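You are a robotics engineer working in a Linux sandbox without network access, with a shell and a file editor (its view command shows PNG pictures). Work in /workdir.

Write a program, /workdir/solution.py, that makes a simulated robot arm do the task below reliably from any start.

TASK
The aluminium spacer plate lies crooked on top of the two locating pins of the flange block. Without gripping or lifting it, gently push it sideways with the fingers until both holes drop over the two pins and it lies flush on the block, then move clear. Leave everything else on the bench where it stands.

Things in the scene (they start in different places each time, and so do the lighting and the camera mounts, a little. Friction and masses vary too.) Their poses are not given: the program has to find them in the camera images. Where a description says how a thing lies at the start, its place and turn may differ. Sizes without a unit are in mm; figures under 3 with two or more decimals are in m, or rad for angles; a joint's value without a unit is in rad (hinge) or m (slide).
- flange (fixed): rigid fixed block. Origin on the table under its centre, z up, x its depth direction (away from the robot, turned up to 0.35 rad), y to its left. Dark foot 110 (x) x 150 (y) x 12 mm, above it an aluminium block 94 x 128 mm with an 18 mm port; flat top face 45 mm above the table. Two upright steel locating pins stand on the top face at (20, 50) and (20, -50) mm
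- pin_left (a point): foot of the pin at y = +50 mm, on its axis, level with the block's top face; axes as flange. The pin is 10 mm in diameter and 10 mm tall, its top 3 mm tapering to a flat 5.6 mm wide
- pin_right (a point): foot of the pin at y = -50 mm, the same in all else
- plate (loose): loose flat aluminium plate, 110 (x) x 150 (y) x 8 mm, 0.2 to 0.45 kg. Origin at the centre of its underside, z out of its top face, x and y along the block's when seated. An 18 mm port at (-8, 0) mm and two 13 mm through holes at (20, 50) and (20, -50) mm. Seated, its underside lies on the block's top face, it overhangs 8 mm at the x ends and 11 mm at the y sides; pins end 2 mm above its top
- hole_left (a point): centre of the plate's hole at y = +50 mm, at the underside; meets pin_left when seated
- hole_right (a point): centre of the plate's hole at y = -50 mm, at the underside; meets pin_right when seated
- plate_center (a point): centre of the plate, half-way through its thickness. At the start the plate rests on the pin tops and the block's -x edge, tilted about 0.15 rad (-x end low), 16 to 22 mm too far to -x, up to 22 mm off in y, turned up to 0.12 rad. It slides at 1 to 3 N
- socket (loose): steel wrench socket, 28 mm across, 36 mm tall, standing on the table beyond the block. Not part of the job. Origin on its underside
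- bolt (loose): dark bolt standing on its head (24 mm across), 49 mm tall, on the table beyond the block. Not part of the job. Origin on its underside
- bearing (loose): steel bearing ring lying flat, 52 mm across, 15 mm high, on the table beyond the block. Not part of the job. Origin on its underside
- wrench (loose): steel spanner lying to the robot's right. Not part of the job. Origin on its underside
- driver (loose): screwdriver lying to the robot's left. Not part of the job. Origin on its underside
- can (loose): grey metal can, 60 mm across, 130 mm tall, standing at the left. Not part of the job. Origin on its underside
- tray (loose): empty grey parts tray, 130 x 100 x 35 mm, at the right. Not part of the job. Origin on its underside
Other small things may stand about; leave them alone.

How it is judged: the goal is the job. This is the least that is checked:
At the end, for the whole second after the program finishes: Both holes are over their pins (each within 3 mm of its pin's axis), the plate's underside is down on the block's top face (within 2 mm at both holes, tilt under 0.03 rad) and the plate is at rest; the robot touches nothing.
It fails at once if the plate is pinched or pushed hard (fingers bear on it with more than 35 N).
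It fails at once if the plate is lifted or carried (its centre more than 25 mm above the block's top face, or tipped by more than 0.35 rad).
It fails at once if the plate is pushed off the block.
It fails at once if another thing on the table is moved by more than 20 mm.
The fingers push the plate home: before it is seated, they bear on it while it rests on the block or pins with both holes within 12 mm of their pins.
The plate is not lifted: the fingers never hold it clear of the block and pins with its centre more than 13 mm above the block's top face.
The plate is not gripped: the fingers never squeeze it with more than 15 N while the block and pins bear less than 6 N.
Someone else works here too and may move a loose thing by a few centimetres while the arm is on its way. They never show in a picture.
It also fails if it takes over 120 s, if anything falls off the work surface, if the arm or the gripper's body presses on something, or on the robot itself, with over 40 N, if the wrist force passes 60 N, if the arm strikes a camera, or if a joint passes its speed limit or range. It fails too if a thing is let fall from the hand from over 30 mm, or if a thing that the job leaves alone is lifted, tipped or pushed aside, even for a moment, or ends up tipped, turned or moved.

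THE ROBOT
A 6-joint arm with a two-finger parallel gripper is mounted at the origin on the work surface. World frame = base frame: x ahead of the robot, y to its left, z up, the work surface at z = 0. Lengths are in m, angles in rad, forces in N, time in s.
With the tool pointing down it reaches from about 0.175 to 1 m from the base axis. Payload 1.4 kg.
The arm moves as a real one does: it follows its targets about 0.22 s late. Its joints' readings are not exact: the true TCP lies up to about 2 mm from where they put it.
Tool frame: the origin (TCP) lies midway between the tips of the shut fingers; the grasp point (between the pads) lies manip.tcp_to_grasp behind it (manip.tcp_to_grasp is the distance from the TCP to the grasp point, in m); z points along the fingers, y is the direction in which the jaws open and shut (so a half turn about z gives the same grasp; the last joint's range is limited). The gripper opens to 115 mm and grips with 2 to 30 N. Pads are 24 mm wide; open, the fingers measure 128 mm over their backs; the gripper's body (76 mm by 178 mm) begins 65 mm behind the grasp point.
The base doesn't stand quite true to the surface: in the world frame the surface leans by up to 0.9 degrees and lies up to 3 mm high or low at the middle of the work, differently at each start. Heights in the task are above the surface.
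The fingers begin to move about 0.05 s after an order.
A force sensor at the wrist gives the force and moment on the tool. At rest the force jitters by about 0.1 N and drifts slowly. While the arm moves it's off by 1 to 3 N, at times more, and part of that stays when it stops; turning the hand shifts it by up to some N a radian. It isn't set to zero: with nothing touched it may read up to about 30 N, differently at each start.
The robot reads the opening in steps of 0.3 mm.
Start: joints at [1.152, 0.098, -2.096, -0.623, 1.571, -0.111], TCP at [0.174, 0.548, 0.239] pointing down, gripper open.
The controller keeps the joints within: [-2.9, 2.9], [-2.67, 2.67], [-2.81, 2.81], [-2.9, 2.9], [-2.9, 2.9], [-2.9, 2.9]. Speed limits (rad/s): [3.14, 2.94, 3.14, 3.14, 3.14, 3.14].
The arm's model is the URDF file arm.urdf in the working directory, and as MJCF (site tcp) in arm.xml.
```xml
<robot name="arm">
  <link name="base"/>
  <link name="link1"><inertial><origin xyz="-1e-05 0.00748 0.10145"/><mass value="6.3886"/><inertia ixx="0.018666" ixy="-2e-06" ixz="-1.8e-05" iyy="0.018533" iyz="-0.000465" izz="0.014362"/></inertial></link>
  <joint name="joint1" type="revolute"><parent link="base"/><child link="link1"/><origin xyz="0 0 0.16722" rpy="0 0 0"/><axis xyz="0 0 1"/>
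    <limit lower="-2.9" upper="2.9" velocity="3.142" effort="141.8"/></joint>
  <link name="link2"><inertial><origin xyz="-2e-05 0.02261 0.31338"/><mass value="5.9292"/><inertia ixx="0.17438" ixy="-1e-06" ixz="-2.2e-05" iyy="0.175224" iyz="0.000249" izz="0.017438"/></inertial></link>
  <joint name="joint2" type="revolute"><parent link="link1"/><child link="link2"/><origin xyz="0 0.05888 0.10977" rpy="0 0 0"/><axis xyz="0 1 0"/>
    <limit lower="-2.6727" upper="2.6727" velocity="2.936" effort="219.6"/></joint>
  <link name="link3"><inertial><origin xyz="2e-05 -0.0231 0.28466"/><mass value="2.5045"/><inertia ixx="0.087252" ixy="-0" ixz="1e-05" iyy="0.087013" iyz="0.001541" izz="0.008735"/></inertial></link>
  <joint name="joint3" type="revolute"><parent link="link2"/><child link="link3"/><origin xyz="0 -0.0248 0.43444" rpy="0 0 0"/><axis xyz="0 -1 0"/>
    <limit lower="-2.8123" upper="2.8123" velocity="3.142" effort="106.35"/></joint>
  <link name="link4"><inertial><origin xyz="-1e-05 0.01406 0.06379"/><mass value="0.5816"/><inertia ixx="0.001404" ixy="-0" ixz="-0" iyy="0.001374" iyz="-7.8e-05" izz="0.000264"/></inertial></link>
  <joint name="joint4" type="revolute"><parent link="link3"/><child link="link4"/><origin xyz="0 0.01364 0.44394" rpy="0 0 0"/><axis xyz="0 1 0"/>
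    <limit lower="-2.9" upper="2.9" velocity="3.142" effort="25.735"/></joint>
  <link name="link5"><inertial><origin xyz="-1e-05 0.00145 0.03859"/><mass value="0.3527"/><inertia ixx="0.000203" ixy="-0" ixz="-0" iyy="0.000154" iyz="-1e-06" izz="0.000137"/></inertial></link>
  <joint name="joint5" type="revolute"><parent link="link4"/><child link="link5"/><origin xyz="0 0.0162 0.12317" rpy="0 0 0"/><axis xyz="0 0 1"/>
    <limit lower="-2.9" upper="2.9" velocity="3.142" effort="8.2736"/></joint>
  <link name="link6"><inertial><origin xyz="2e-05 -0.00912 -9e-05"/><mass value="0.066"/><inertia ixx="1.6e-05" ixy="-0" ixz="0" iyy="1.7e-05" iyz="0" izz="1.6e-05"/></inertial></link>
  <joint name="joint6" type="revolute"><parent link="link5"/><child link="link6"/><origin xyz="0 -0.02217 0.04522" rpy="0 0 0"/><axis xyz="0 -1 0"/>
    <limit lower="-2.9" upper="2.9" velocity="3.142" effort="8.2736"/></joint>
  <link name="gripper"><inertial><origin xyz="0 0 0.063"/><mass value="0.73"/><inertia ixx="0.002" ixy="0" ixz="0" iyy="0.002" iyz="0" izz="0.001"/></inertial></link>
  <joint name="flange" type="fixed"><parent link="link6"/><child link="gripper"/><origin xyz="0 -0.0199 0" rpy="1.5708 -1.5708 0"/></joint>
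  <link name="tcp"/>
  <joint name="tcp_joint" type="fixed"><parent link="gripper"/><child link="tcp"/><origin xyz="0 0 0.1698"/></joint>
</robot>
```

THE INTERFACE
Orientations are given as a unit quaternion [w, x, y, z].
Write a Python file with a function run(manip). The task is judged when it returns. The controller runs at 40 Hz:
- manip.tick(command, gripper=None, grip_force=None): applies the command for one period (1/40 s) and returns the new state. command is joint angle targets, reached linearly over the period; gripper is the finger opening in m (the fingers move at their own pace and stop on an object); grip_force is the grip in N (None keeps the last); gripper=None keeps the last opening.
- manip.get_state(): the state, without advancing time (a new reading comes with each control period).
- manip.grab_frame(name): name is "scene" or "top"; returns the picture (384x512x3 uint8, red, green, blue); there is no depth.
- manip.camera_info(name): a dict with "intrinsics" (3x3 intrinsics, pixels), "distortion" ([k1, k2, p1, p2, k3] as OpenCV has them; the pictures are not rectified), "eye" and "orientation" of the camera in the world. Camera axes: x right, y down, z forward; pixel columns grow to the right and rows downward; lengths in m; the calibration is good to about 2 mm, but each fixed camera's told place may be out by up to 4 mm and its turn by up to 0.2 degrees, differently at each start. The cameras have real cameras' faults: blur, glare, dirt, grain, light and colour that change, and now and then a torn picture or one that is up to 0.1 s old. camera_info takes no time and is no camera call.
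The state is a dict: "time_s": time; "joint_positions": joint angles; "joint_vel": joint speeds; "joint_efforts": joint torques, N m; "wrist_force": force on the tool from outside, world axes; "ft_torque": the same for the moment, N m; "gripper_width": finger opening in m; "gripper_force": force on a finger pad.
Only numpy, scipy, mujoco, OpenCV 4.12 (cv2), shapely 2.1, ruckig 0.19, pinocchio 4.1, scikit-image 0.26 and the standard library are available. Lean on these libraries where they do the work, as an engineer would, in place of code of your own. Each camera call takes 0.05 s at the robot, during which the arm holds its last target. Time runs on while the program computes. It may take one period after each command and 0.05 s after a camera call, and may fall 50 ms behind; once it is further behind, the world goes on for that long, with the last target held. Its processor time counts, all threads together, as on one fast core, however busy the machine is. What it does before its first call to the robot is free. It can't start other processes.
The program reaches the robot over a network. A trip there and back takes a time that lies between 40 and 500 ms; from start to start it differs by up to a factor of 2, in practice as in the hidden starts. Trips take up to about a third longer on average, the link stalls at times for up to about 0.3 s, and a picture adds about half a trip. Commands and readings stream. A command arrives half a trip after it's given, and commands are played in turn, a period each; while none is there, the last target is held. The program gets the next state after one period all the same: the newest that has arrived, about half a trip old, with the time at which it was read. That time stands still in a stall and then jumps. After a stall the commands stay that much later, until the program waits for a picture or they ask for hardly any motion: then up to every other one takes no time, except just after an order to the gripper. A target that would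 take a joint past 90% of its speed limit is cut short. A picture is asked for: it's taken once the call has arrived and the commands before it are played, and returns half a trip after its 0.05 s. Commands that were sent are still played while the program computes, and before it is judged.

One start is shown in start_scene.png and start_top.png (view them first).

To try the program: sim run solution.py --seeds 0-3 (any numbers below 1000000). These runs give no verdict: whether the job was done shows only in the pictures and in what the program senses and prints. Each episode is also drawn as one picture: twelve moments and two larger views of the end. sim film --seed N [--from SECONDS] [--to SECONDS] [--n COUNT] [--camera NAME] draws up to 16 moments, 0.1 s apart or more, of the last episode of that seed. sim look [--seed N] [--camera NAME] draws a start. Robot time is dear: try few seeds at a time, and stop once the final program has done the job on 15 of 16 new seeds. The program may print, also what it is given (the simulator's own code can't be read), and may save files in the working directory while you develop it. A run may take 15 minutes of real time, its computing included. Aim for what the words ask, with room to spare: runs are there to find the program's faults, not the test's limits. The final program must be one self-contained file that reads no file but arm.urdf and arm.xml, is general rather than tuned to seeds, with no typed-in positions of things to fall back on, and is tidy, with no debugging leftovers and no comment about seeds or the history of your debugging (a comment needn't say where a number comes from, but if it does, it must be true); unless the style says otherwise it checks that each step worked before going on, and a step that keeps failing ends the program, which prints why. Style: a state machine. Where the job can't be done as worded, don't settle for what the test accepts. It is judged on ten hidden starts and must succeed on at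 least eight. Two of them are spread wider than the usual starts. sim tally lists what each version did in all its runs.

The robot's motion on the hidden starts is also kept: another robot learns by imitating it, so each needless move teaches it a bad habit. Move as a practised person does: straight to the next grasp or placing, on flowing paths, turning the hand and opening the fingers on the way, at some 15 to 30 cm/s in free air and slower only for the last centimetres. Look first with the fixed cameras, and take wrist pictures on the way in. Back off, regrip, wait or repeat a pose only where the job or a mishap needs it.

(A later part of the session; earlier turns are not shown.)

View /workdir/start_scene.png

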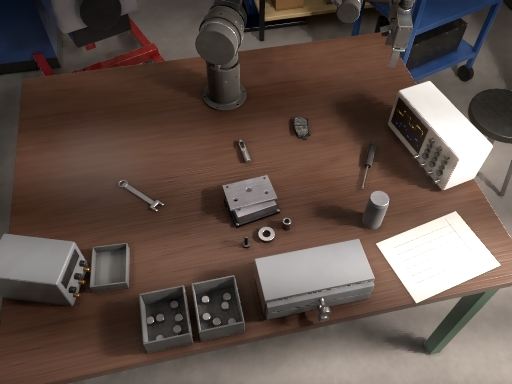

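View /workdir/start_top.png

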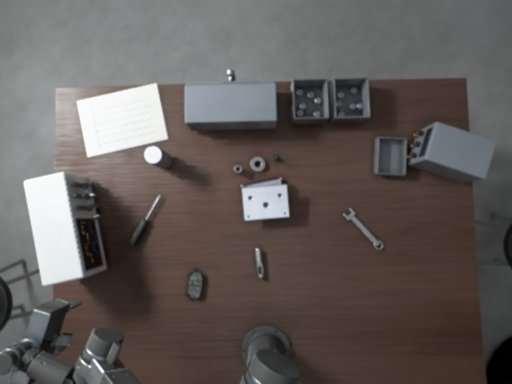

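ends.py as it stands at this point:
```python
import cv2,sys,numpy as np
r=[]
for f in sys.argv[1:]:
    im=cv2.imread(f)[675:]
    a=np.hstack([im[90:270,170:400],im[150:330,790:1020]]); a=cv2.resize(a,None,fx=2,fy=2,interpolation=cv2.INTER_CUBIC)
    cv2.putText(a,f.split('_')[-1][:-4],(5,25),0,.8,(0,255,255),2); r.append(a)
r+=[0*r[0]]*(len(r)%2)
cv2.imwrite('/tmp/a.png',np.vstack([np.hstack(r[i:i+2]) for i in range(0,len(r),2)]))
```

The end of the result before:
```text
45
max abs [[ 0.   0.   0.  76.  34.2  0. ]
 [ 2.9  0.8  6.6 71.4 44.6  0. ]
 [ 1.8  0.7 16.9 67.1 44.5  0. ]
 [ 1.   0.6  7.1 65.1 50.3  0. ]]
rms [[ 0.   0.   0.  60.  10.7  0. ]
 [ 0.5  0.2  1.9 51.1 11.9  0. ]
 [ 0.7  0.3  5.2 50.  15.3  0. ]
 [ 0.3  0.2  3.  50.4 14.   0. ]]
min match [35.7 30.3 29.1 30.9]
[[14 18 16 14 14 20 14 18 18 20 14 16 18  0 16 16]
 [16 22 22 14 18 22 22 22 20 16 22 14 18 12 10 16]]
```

```bash
cd /workdir; sed -i 's/^SEATED_TILT = .*/SEATED_TILT = 0.06       # above the scatter of the fit, below the tilt on a single pin/' solution.py; sim run solution.py --seeds 102,200-207 > log2.txt; grep -v -E "drawn|printed" log2.txt; python ends.py $(grep -o '/workdir/pics/film.*_20.*png' log2.txt)
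```

View /tmp/a.png

```text
seed 102: ran (12.17 s, 0.62 s of it while the program computed)
  peaks (forces smoothed over 0.04 s; joint_speed as a share of its limit): {'wrist_N': 2.22, 'joint_speed': 0.19}
      4.1 s: plate at -16.3, -2.1 mm, yaw 0.011, pitch 0.155, roll 0.000
    pushing on the near edge
      6.4 s: plate at -6.6, 0.1 mm, yaw 0.016, pitch 0.155, roll 0.000
    pushing on the near edge
      8.4 s: plate at 2.3, -0.3 mm, yaw -0.010, pitch 0.018, roll 0.011
    The plate is seated and the hand is clear.
seed 200: ran (11.58 s, 0.68 s of it while the program computed)
  peaks (forces smoothed over 0.04 s; joint_speed as a share of its limit): {'wrist_N': 2.73, 'joint_speed': 0.2}
      4.2 s: plate at -17.7, 1.8 mm, yaw -0.025, pitch 0.155, roll 0.000
    pushing on the near edge
      6.2 s: plate at -9.4, 1.2 mm, yaw 0.005, pitch 0.155, roll 0.000
    pushing on the near edge
      8.2 s: plate at 1.5, -0.7 mm, yaw -0.001, pitch -0.004, roll -0.002
    The plate is seated and the hand is clear.
seed 201: ran (11.65 s, 0.71 s of it while the program computed)
  peaks (forces smoothed over 0.04 s; joint_speed as a share of its limit): {'wrist_N': 1.63, 'joint_speed': 0.2}
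      4.0 s: plate at -16.0, 0.7 mm, yaw 0.006, pitch 0.155, roll 0.000
    pushing on the near edge
      6.0 s: plate at -7.6, 1.3 mm, yaw 0.017, pitch 0.155, roll 0.000
    pushing on the near edge
      8.1 s: plate at 2.4, -0.2 mm, yaw -0.012, pitch 0.027, roll 0.018
    The plate is seated and the hand is clear.
seed 202: ran (11.43 s, 0.78 s of it while the program computed)
  peaks (forces smoothed over 0.04 s; joint_speed as a share of its limit): {'wrist_N': 1.24, 'joint_speed': 0.2}
      4.1 s: plate at -17.5, -3.2 mm, yaw 0.077, pitch 0.155, roll 0.000
    pushing on the near edge
      6.2 s: plate at -7.3, -0.3 mm, yaw 0.013, pitch 0.155, roll 0.000
    pushing on the near edge
      8.1 s: plate at 2.8, -0.9 mm, yaw -0.004, pitch 0.029, roll 0.013
    The plate is seated and the hand is clear.
seed 203: ran (14.82 s, 0.84 s of it while the program computed)
  peaks (forces smoothed over 0.04 s; joint_speed as a share of its limit): {'wrist_N': 1.88, 'joint_speed': 0.51}
      3.9 s: plate at -17.6, 15.5 mm, yaw -0.030, pitch 0.155, roll 0.000
    pushing on the left edge
      6.1 s: plate at -19.7, 3.9 mm, yaw 0.000, pitch 0.155, roll 0.000
    pushing on the near edge
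      9.6 s: plate at -7.5, 0.6 mm, yaw -0.005, pitch 0.155, roll 0.000
    pushing on the near edge
     11.4 s: plate at 2.5, 0.0 mm, yaw 0.008, pitch 0.027, roll 0.015
    The plate is seated and the hand is clear.
seed 204: ran (15.69 s, 1.0 s of it while the program computed)
  peaks (forces smoothed over 0.04 s; joint_speed as a share of its limit): {'wrist_N': 1.81, 'joint_speed': 0.64}
      4.4 s: plate at -20.6, -13.4 mm, yaw -0.052, pitch 0.155, roll 0.000
    pushing on the right edge
      6.5 s: plate at -24.7, -4.8 mm, yaw 0.011, pitch 0.155, roll 0.000
    pushing on the near edge
     10.2 s: plate at -6.9, -1.2 mm, yaw 0.013, pitch 0.155, roll 0.000
    pushing on the near edge
     12.1 s: plate at 2.4, -0.8 mm, yaw -0.007, pitch 0.021, roll 0.002
    The plate is seated and the hand is clear.
seed 205: ran (15.55 s, 0.69 s of it while the program computed)
  peaks (forces smoothed over 0.04 s; joint_speed as a share of its limit): {'wrist_N': 2.67, 'joint_speed': 0.64}
      4.4 s: plate at -18.7, -17.0 mm, yaw -0.098, pitch 0.155, roll 0.000
    pushing on the right edge
      6.8 s: plate at -21.8, -2.2 mm, yaw 0.001, pitch 0.155, roll 0.000
    pushing on the near edge
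     10.2 s: plate at -9.1, -1.0 mm, yaw 0.005, pitch 0.155, roll 0.000
    pushing on the near edge
     12.2 s: plate at 1.5, -1.0 mm, yaw 0.005, pitch 0.017, roll 0.009
    The plate is seated and the hand is clear.
seed 206: ran (16.09 s, 0.74 s of it while the program computed)
  peaks (forces smoothed over 0.04 s; joint_speed as a share of its limit): {'wrist_N': 1.39, 'joint_speed': 0.63}
      4.4 s: plate at -15.4, -17.3 mm, yaw 0.084, pitch 0.155, roll 0.000
    pushing on the right edge
      6.9 s: plate at -22.6, -3.3 mm, yaw 0.015, pitch 0.155, roll 0.000
    pushing on the near edge
     10.8 s: plate at -6.9, 0.1 mm, yaw 0.014, pitch 0.155, roll 0.000
    pushing on the near edge
     12.6 s: plate at 1.9, -1.1 mm, yaw -0.010, pitch -0.007, roll 0.007
    The plate is seated and the hand is clear.
seed 207: ran (12.96 s, 0.76 s of it while the program computed)
  peaks (forces smoothed over 0.04 s; joint_speed as a share of its limit): {'wrist_N': 2.32, 'joint_speed': 0.19}
      4.4 s: plate at -18.1, 1.0 mm, yaw -0.054, pitch 0.155, roll 0.000
    pushing on the near edge
      6.5 s: plate at -14.0, 1.8 mm, yaw 0.005, pitch 0.155, roll 0.000
    pushing on the near edge
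      9.3 s: plate at 0.4, 2.1 mm, yaw 0.002, pitch 0.011, roll 0.018
    The plate is seated and the hand is clear.
9 run
```

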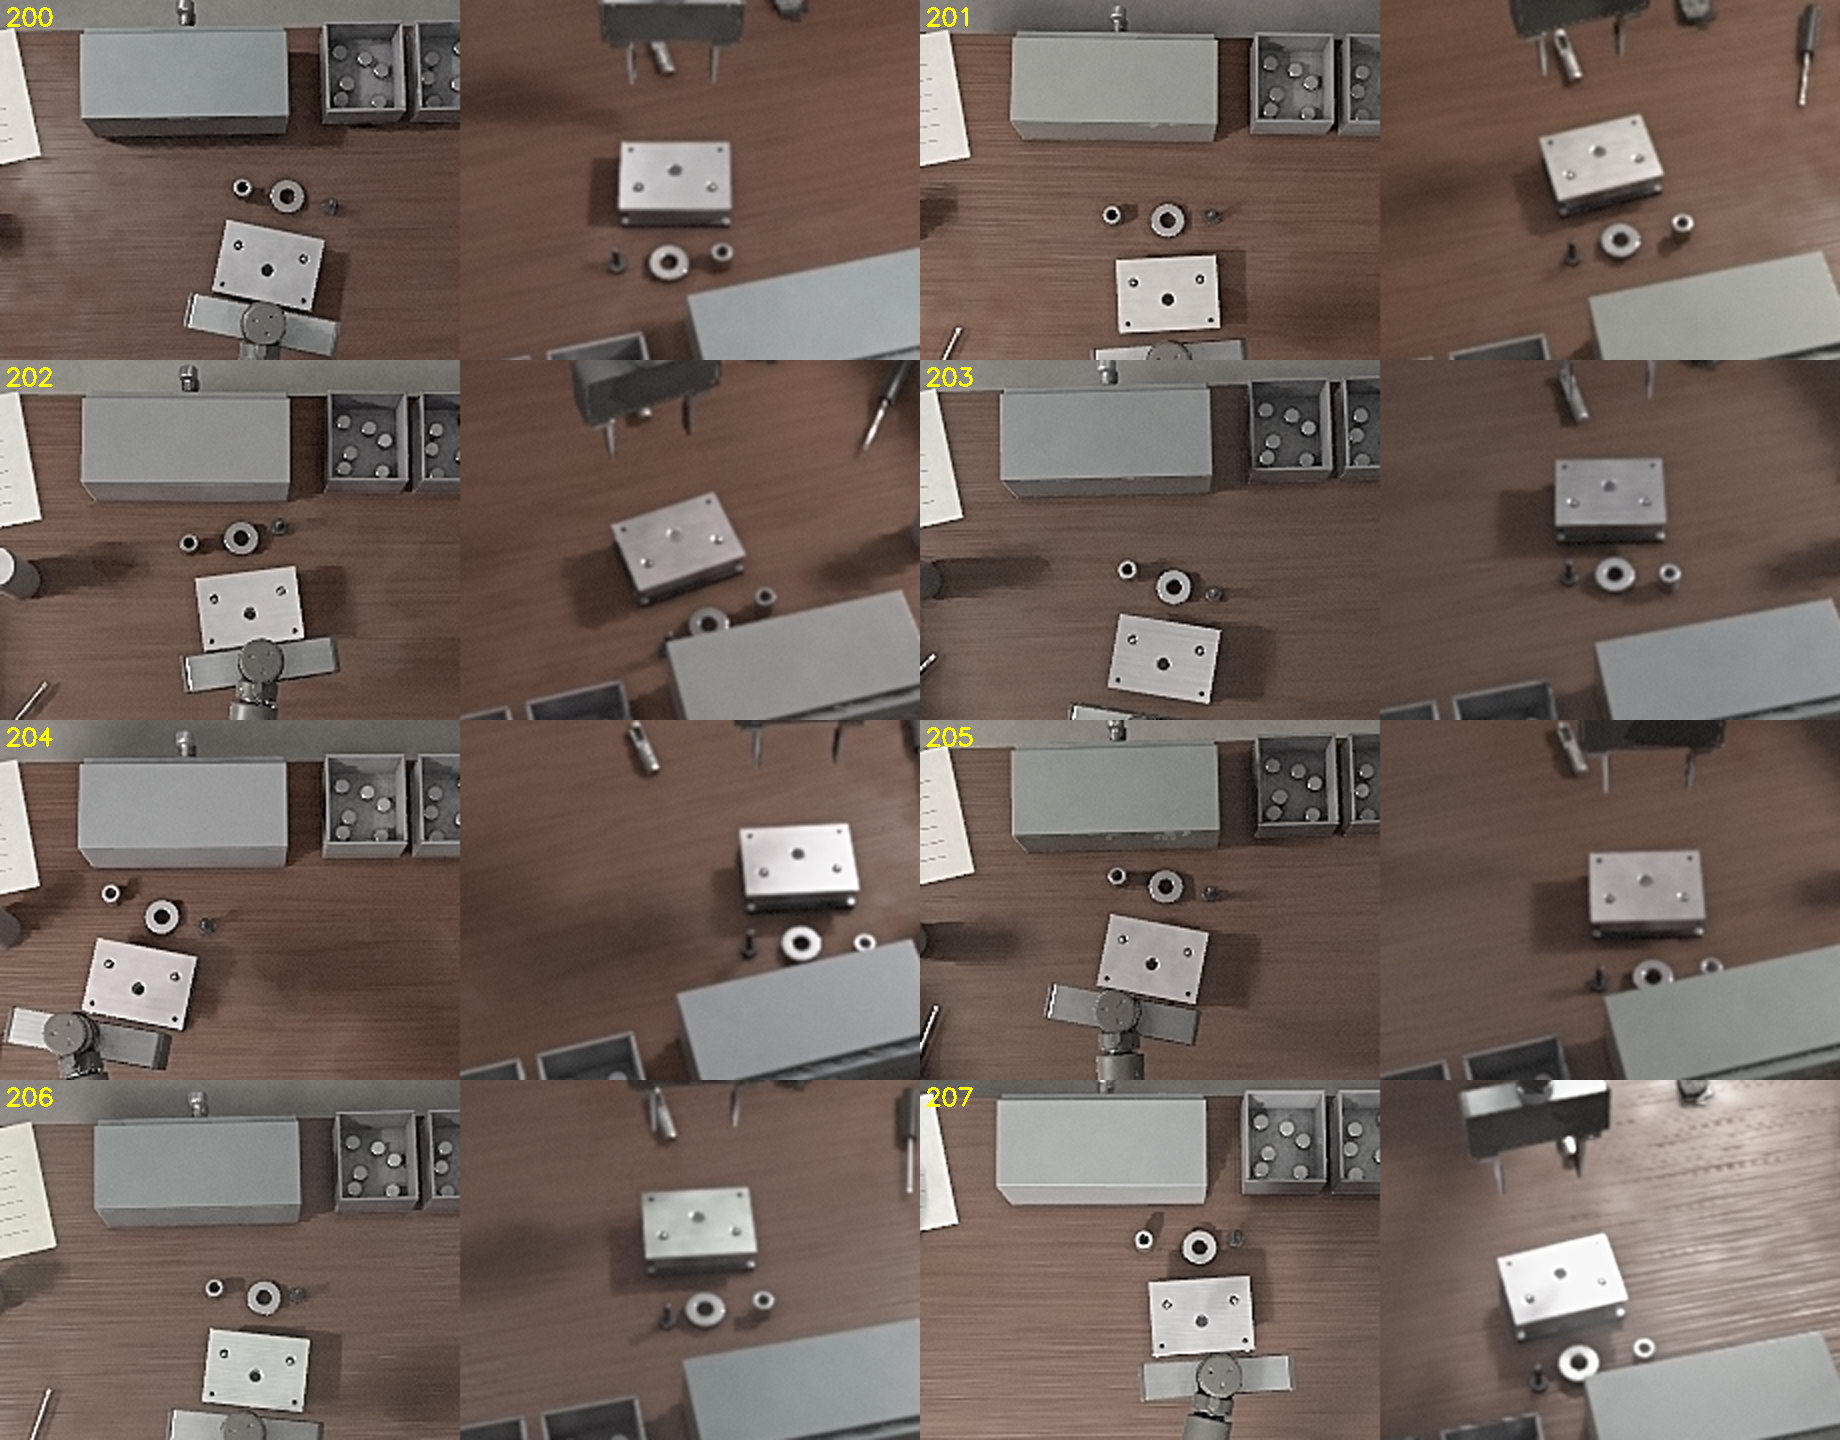

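```bash
cd /workdir; sim run solution.py --seeds 208-215 > log3.txt; grep -v -E "drawn|printed" log3.txt; python ends.py $(grep -o '/workdir/pics/film.*_2.*png' log3.txt)
```

View /tmp/a.png

```text
seed 208: ran (17.09 s, 0.92 s of it while the program computed)
  peaks (forces smoothed over 0.04 s; joint_speed as a share of its limit): {'wrist_N': 1.1, 'joint_speed': 0.6}
      4.9 s: plate at -19.7, -12.4 mm, yaw 0.094, pitch 0.155, roll 0.000
    pushing on the right edge
      7.2 s: plate at -24.9, -3.5 mm, yaw 0.061, pitch 0.155, roll 0.000
    pushing on the near edge
     11.1 s: plate at -8.0, 0.5 mm, yaw 0.012, pitch 0.155, roll 0.000
    pushing on the near edge
     13.2 s: plate at 2.0, -0.7 mm, yaw -0.017, pitch 0.017, roll 0.025
    The plate is seated and the hand is clear.
seed 209: ran (15.39 s, 0.63 s of it while the program computed)
  peaks (forces smoothed over 0.04 s; joint_speed as a share of its limit): {'wrist_N': 1.89, 'joint_speed': 0.53}
      4.0 s: plate at -20.5, 11.1 mm, yaw 0.051, pitch 0.155, roll 0.000
    pushing on the left edge
      6.1 s: plate at -21.9, 0.9 mm, yaw -0.001, pitch 0.155, roll 0.000
    pushing on the near edge
      9.7 s: plate at -8.1, -0.4 mm, yaw 0.005, pitch 0.155, roll 0.000
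    pushing on the near edge
     11.7 s: plate at 0.4, 0.5 mm, yaw -0.001, pitch -0.011, roll -0.014
    The plate is seated and the hand is clear.
seed 210: ran (12.77 s, 0.84 s of it while the program computed)
  peaks (forces smoothed over 0.04 s; joint_speed as a share of its limit): {'wrist_N': 1.44, 'joint_speed': 0.26}
      4.7 s: plate at -19.9, 2.9 mm, yaw -0.016, pitch 0.155, roll 0.000
    pushing on the near edge
      6.9 s: plate at -9.7, 1.6 mm, yaw 0.015, pitch 0.155, roll 0.000
    pushing on the near edge
      9.0 s: plate at 2.5, -0.5 mm, yaw -0.008, pitch 0.020, roll 0.012
    The plate is seated and the hand is clear.
seed 211: ran (15.26 s, 0.92 s of it while the program computed)
  peaks (forces smoothed over 0.04 s; joint_speed as a share of its limit): {'wrist_N': 2.96, 'joint_speed': 0.48}
      3.9 s: plate at -18.1, 20.7 mm, yaw 0.023, pitch 0.155, roll 0.000
    pushing on the left edge
      6.2 s: plate at -20.4, -1.3 mm, yaw 0.009, pitch 0.155, roll 0.000
    pushing on the near edge
      9.7 s: plate at -12.7, -0.1 mm, yaw 0.009, pitch 0.155, roll 0.000
    pushing on the near edge
     11.9 s: plate at 1.8, -1.5 mm, yaw -0.013, pitch 0.019, roll 0.021
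    The plate is seated and the hand is clear.
seed 212: ran (16.87 s, 0.85 s of it while the program computed)
  peaks (forces smoothed over 0.04 s; joint_speed as a share of its limit): {'wrist_N': 1.92, 'joint_speed': 0.58}
      5.4 s: plate at -20.3, -16.3 mm, yaw 0.031, pitch 0.155, roll 0.000
    pushing on the right edge
      7.7 s: plate at -21.9, -4.0 mm, yaw -0.001, pitch 0.155, roll 0.000
    pushing on the near edge
     11.2 s: plate at -9.8, -1.1 mm, yaw 0.001, pitch 0.155, roll 0.000
    pushing on the near edge
     13.4 s: plate at 1.9, -0.2 mm, yaw 0.002, pitch 0.003, roll -0.003
    The plate is seated and the hand is clear.
seed 213: ran (14.92 s, 0.99 s of it while the program computed)
  peaks (forces smoothed over 0.04 s; joint_speed as a share of its limit): {'wrist_N': 2.06, 'joint_speed': 0.49}
      3.8 s: plate at -16.5, 14.2 mm, yaw -0.082, pitch 0.155, roll 0.000
    pushing on the left edge
      6.0 s: plate at -21.2, 2.0 mm, yaw -0.010, pitch 0.155, roll 0.000
    pushing on the near edge
      9.4 s: plate at -10.5, 0.4 mm, yaw 0.001, pitch 0.155, roll 0.000
    pushing on the near edge
     11.5 s: plate at 2.8, -0.8 mm, yaw 0.001, pitch 0.030, roll 0.002
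    The plate is seated and the hand is clear.
seed 214: ran (16.67 s, 1.15 s of it while the program computed)
  peaks (forces smoothed over 0.04 s; joint_speed as a share of its limit): {'wrist_N': 1.98, 'joint_speed': 0.46}
      4.6 s: plate at -16.6, 13.6 mm, yaw -0.112, pitch 0.155, roll 0.000
    pushing on the left edge
      6.9 s: plate at -22.4, 1.3 mm, yaw -0.030, pitch 0.155, roll 0.000
    pushing on the near edge
     10.6 s: plate at -11.4, 1.7 mm, yaw 0.012, pitch 0.155, roll 0.000
    pushing on the near edge
     12.9 s: plate at 3.8, -1.1 mm, yaw -0.004, pitch -0.000, roll 0.012
    The plate is seated and the hand is clear.
seed 215: ran (17.62 s, 0.84 s of it while the program computed)
  peaks (forces smoothed over 0.04 s; joint_speed as a share of its limit): {'wrist_N': 2.08, 'joint_speed': 0.57}
      5.4 s: plate at -17.0, -19.1 mm, yaw 0.021, pitch 0.155, roll 0.000
    pushing on the right edge
      7.9 s: plate at -22.5, 0.9 mm, yaw 0.007, pitch 0.155, roll 0.000
    pushing on the near edge
     11.9 s: plate at -7.7, 1.0 mm, yaw 0.001, pitch 0.155, roll 0.000
    pushing on the near edge
     13.9 s: plate at 2.9, -0.8 mm, yaw 0.003, pitch -0.019, roll 0.002
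    The plate is seated and the hand is clear.
8 run
```

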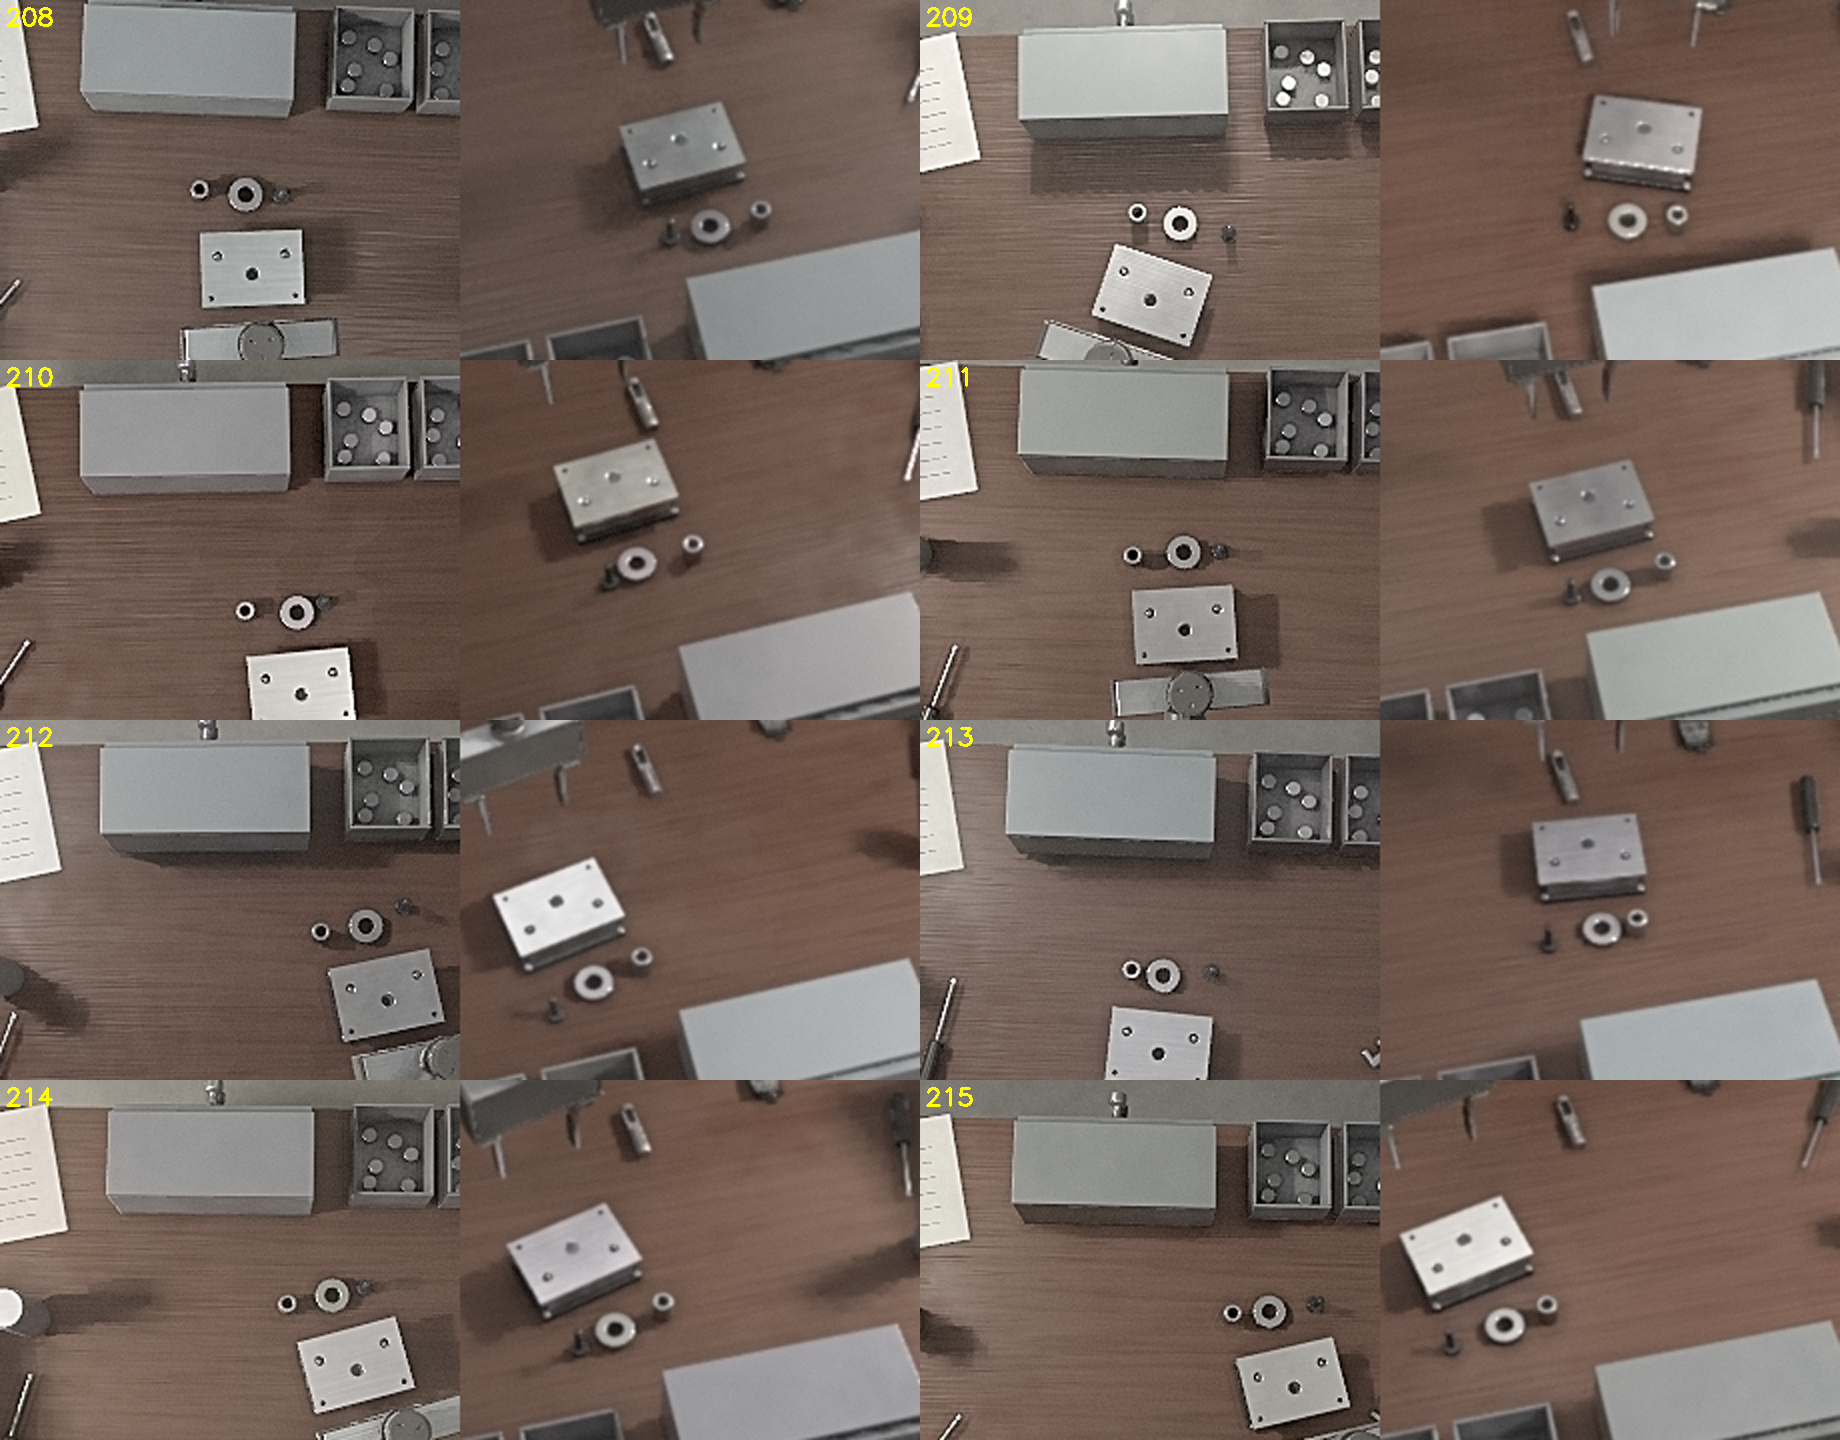

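```bash
cd /workdir; mkdir -p dev; mv t[0-9].py vis.py view.py show.py trace.py ends.py hook.py dev.py probe.py common.py poses.npy log?.txt data dev/; rm -rf __pycache__; grep -n -i -E "seed|debug|pickle|open\(|from_xml" solution.py; wc -l solution.py; sim tally solution.py; ls
```

```text
443:        self.model = mujoco.MjModel.from_xml_path("arm.xml")
726 solution.py
versions 1-3: 18 runs
version 4, dev.py: 6 runs, on seeds 2,4-8; peak wrist force 2 N, highest fall 1 mm, largest shift of a thing to be left alone 0 mm
version 5, dev.py: 8 runs, on seeds 3,9-15; peak wrist force 3 N, highest fall 1 mm, largest shift of a thing to be left alone 0 mm
version 6, dev.py: 2 runs, on seeds 13,15; peak wrist force 2 N, highest fall 1 mm, largest shift of a thing to be left alone 0 mm
version 7, dev.py: 1 runs, on seeds 13; peak wrist force 2 N, highest fall 1 mm, largest shift of a thing to be left alone 0 mm
version 8, dev.py: 1 runs, on seeds 1; peak wrist force 22 N, highest fall 1 mm, largest shift of a thing to be left alone 0 mm
version 9, dev.py: 1 runs, on seeds 14; peak wrist force 3 N, highest fall 1 mm, largest shift of a thing to be left alone 0 mm
version 10, dev.py: 1 runs, on seeds 12; peak wrist force 2 N, highest fall 1 mm, largest shift of a thing to be left alone 0 mm
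version 11, dev.py: 1 runs, on seeds 4; peak wrist force 2 N, highest fall 1 mm, largest shift of a thing to be left alone 0 mm
version 12, dev.py: 1 runs, on seeds 6; peak wrist force 3 N, highest fall 1 mm, largest shift of a thing to be left alone 0 mm
version 13, dev.py: 1 runs, on seeds 11; peak wrist force 2 N, highest fall 1 mm, largest shift of a thing to be left alone 0 mm
version 14, solution.py: 8 runs, on seeds 100-107; peak wrist force 3 N, highest fall 1 mm, largest shift of a thing to be left alone 0 mm
version 15, solution.py as it stands: 17 runs, on seeds 102,200-215; peak wrist force 3 N, highest fall 1 mm, largest shift of a thing to be left alone 0 mm
arm.urdf
arm.xml
dev
pics
solution.py
start_scene.png
start_top.png
```

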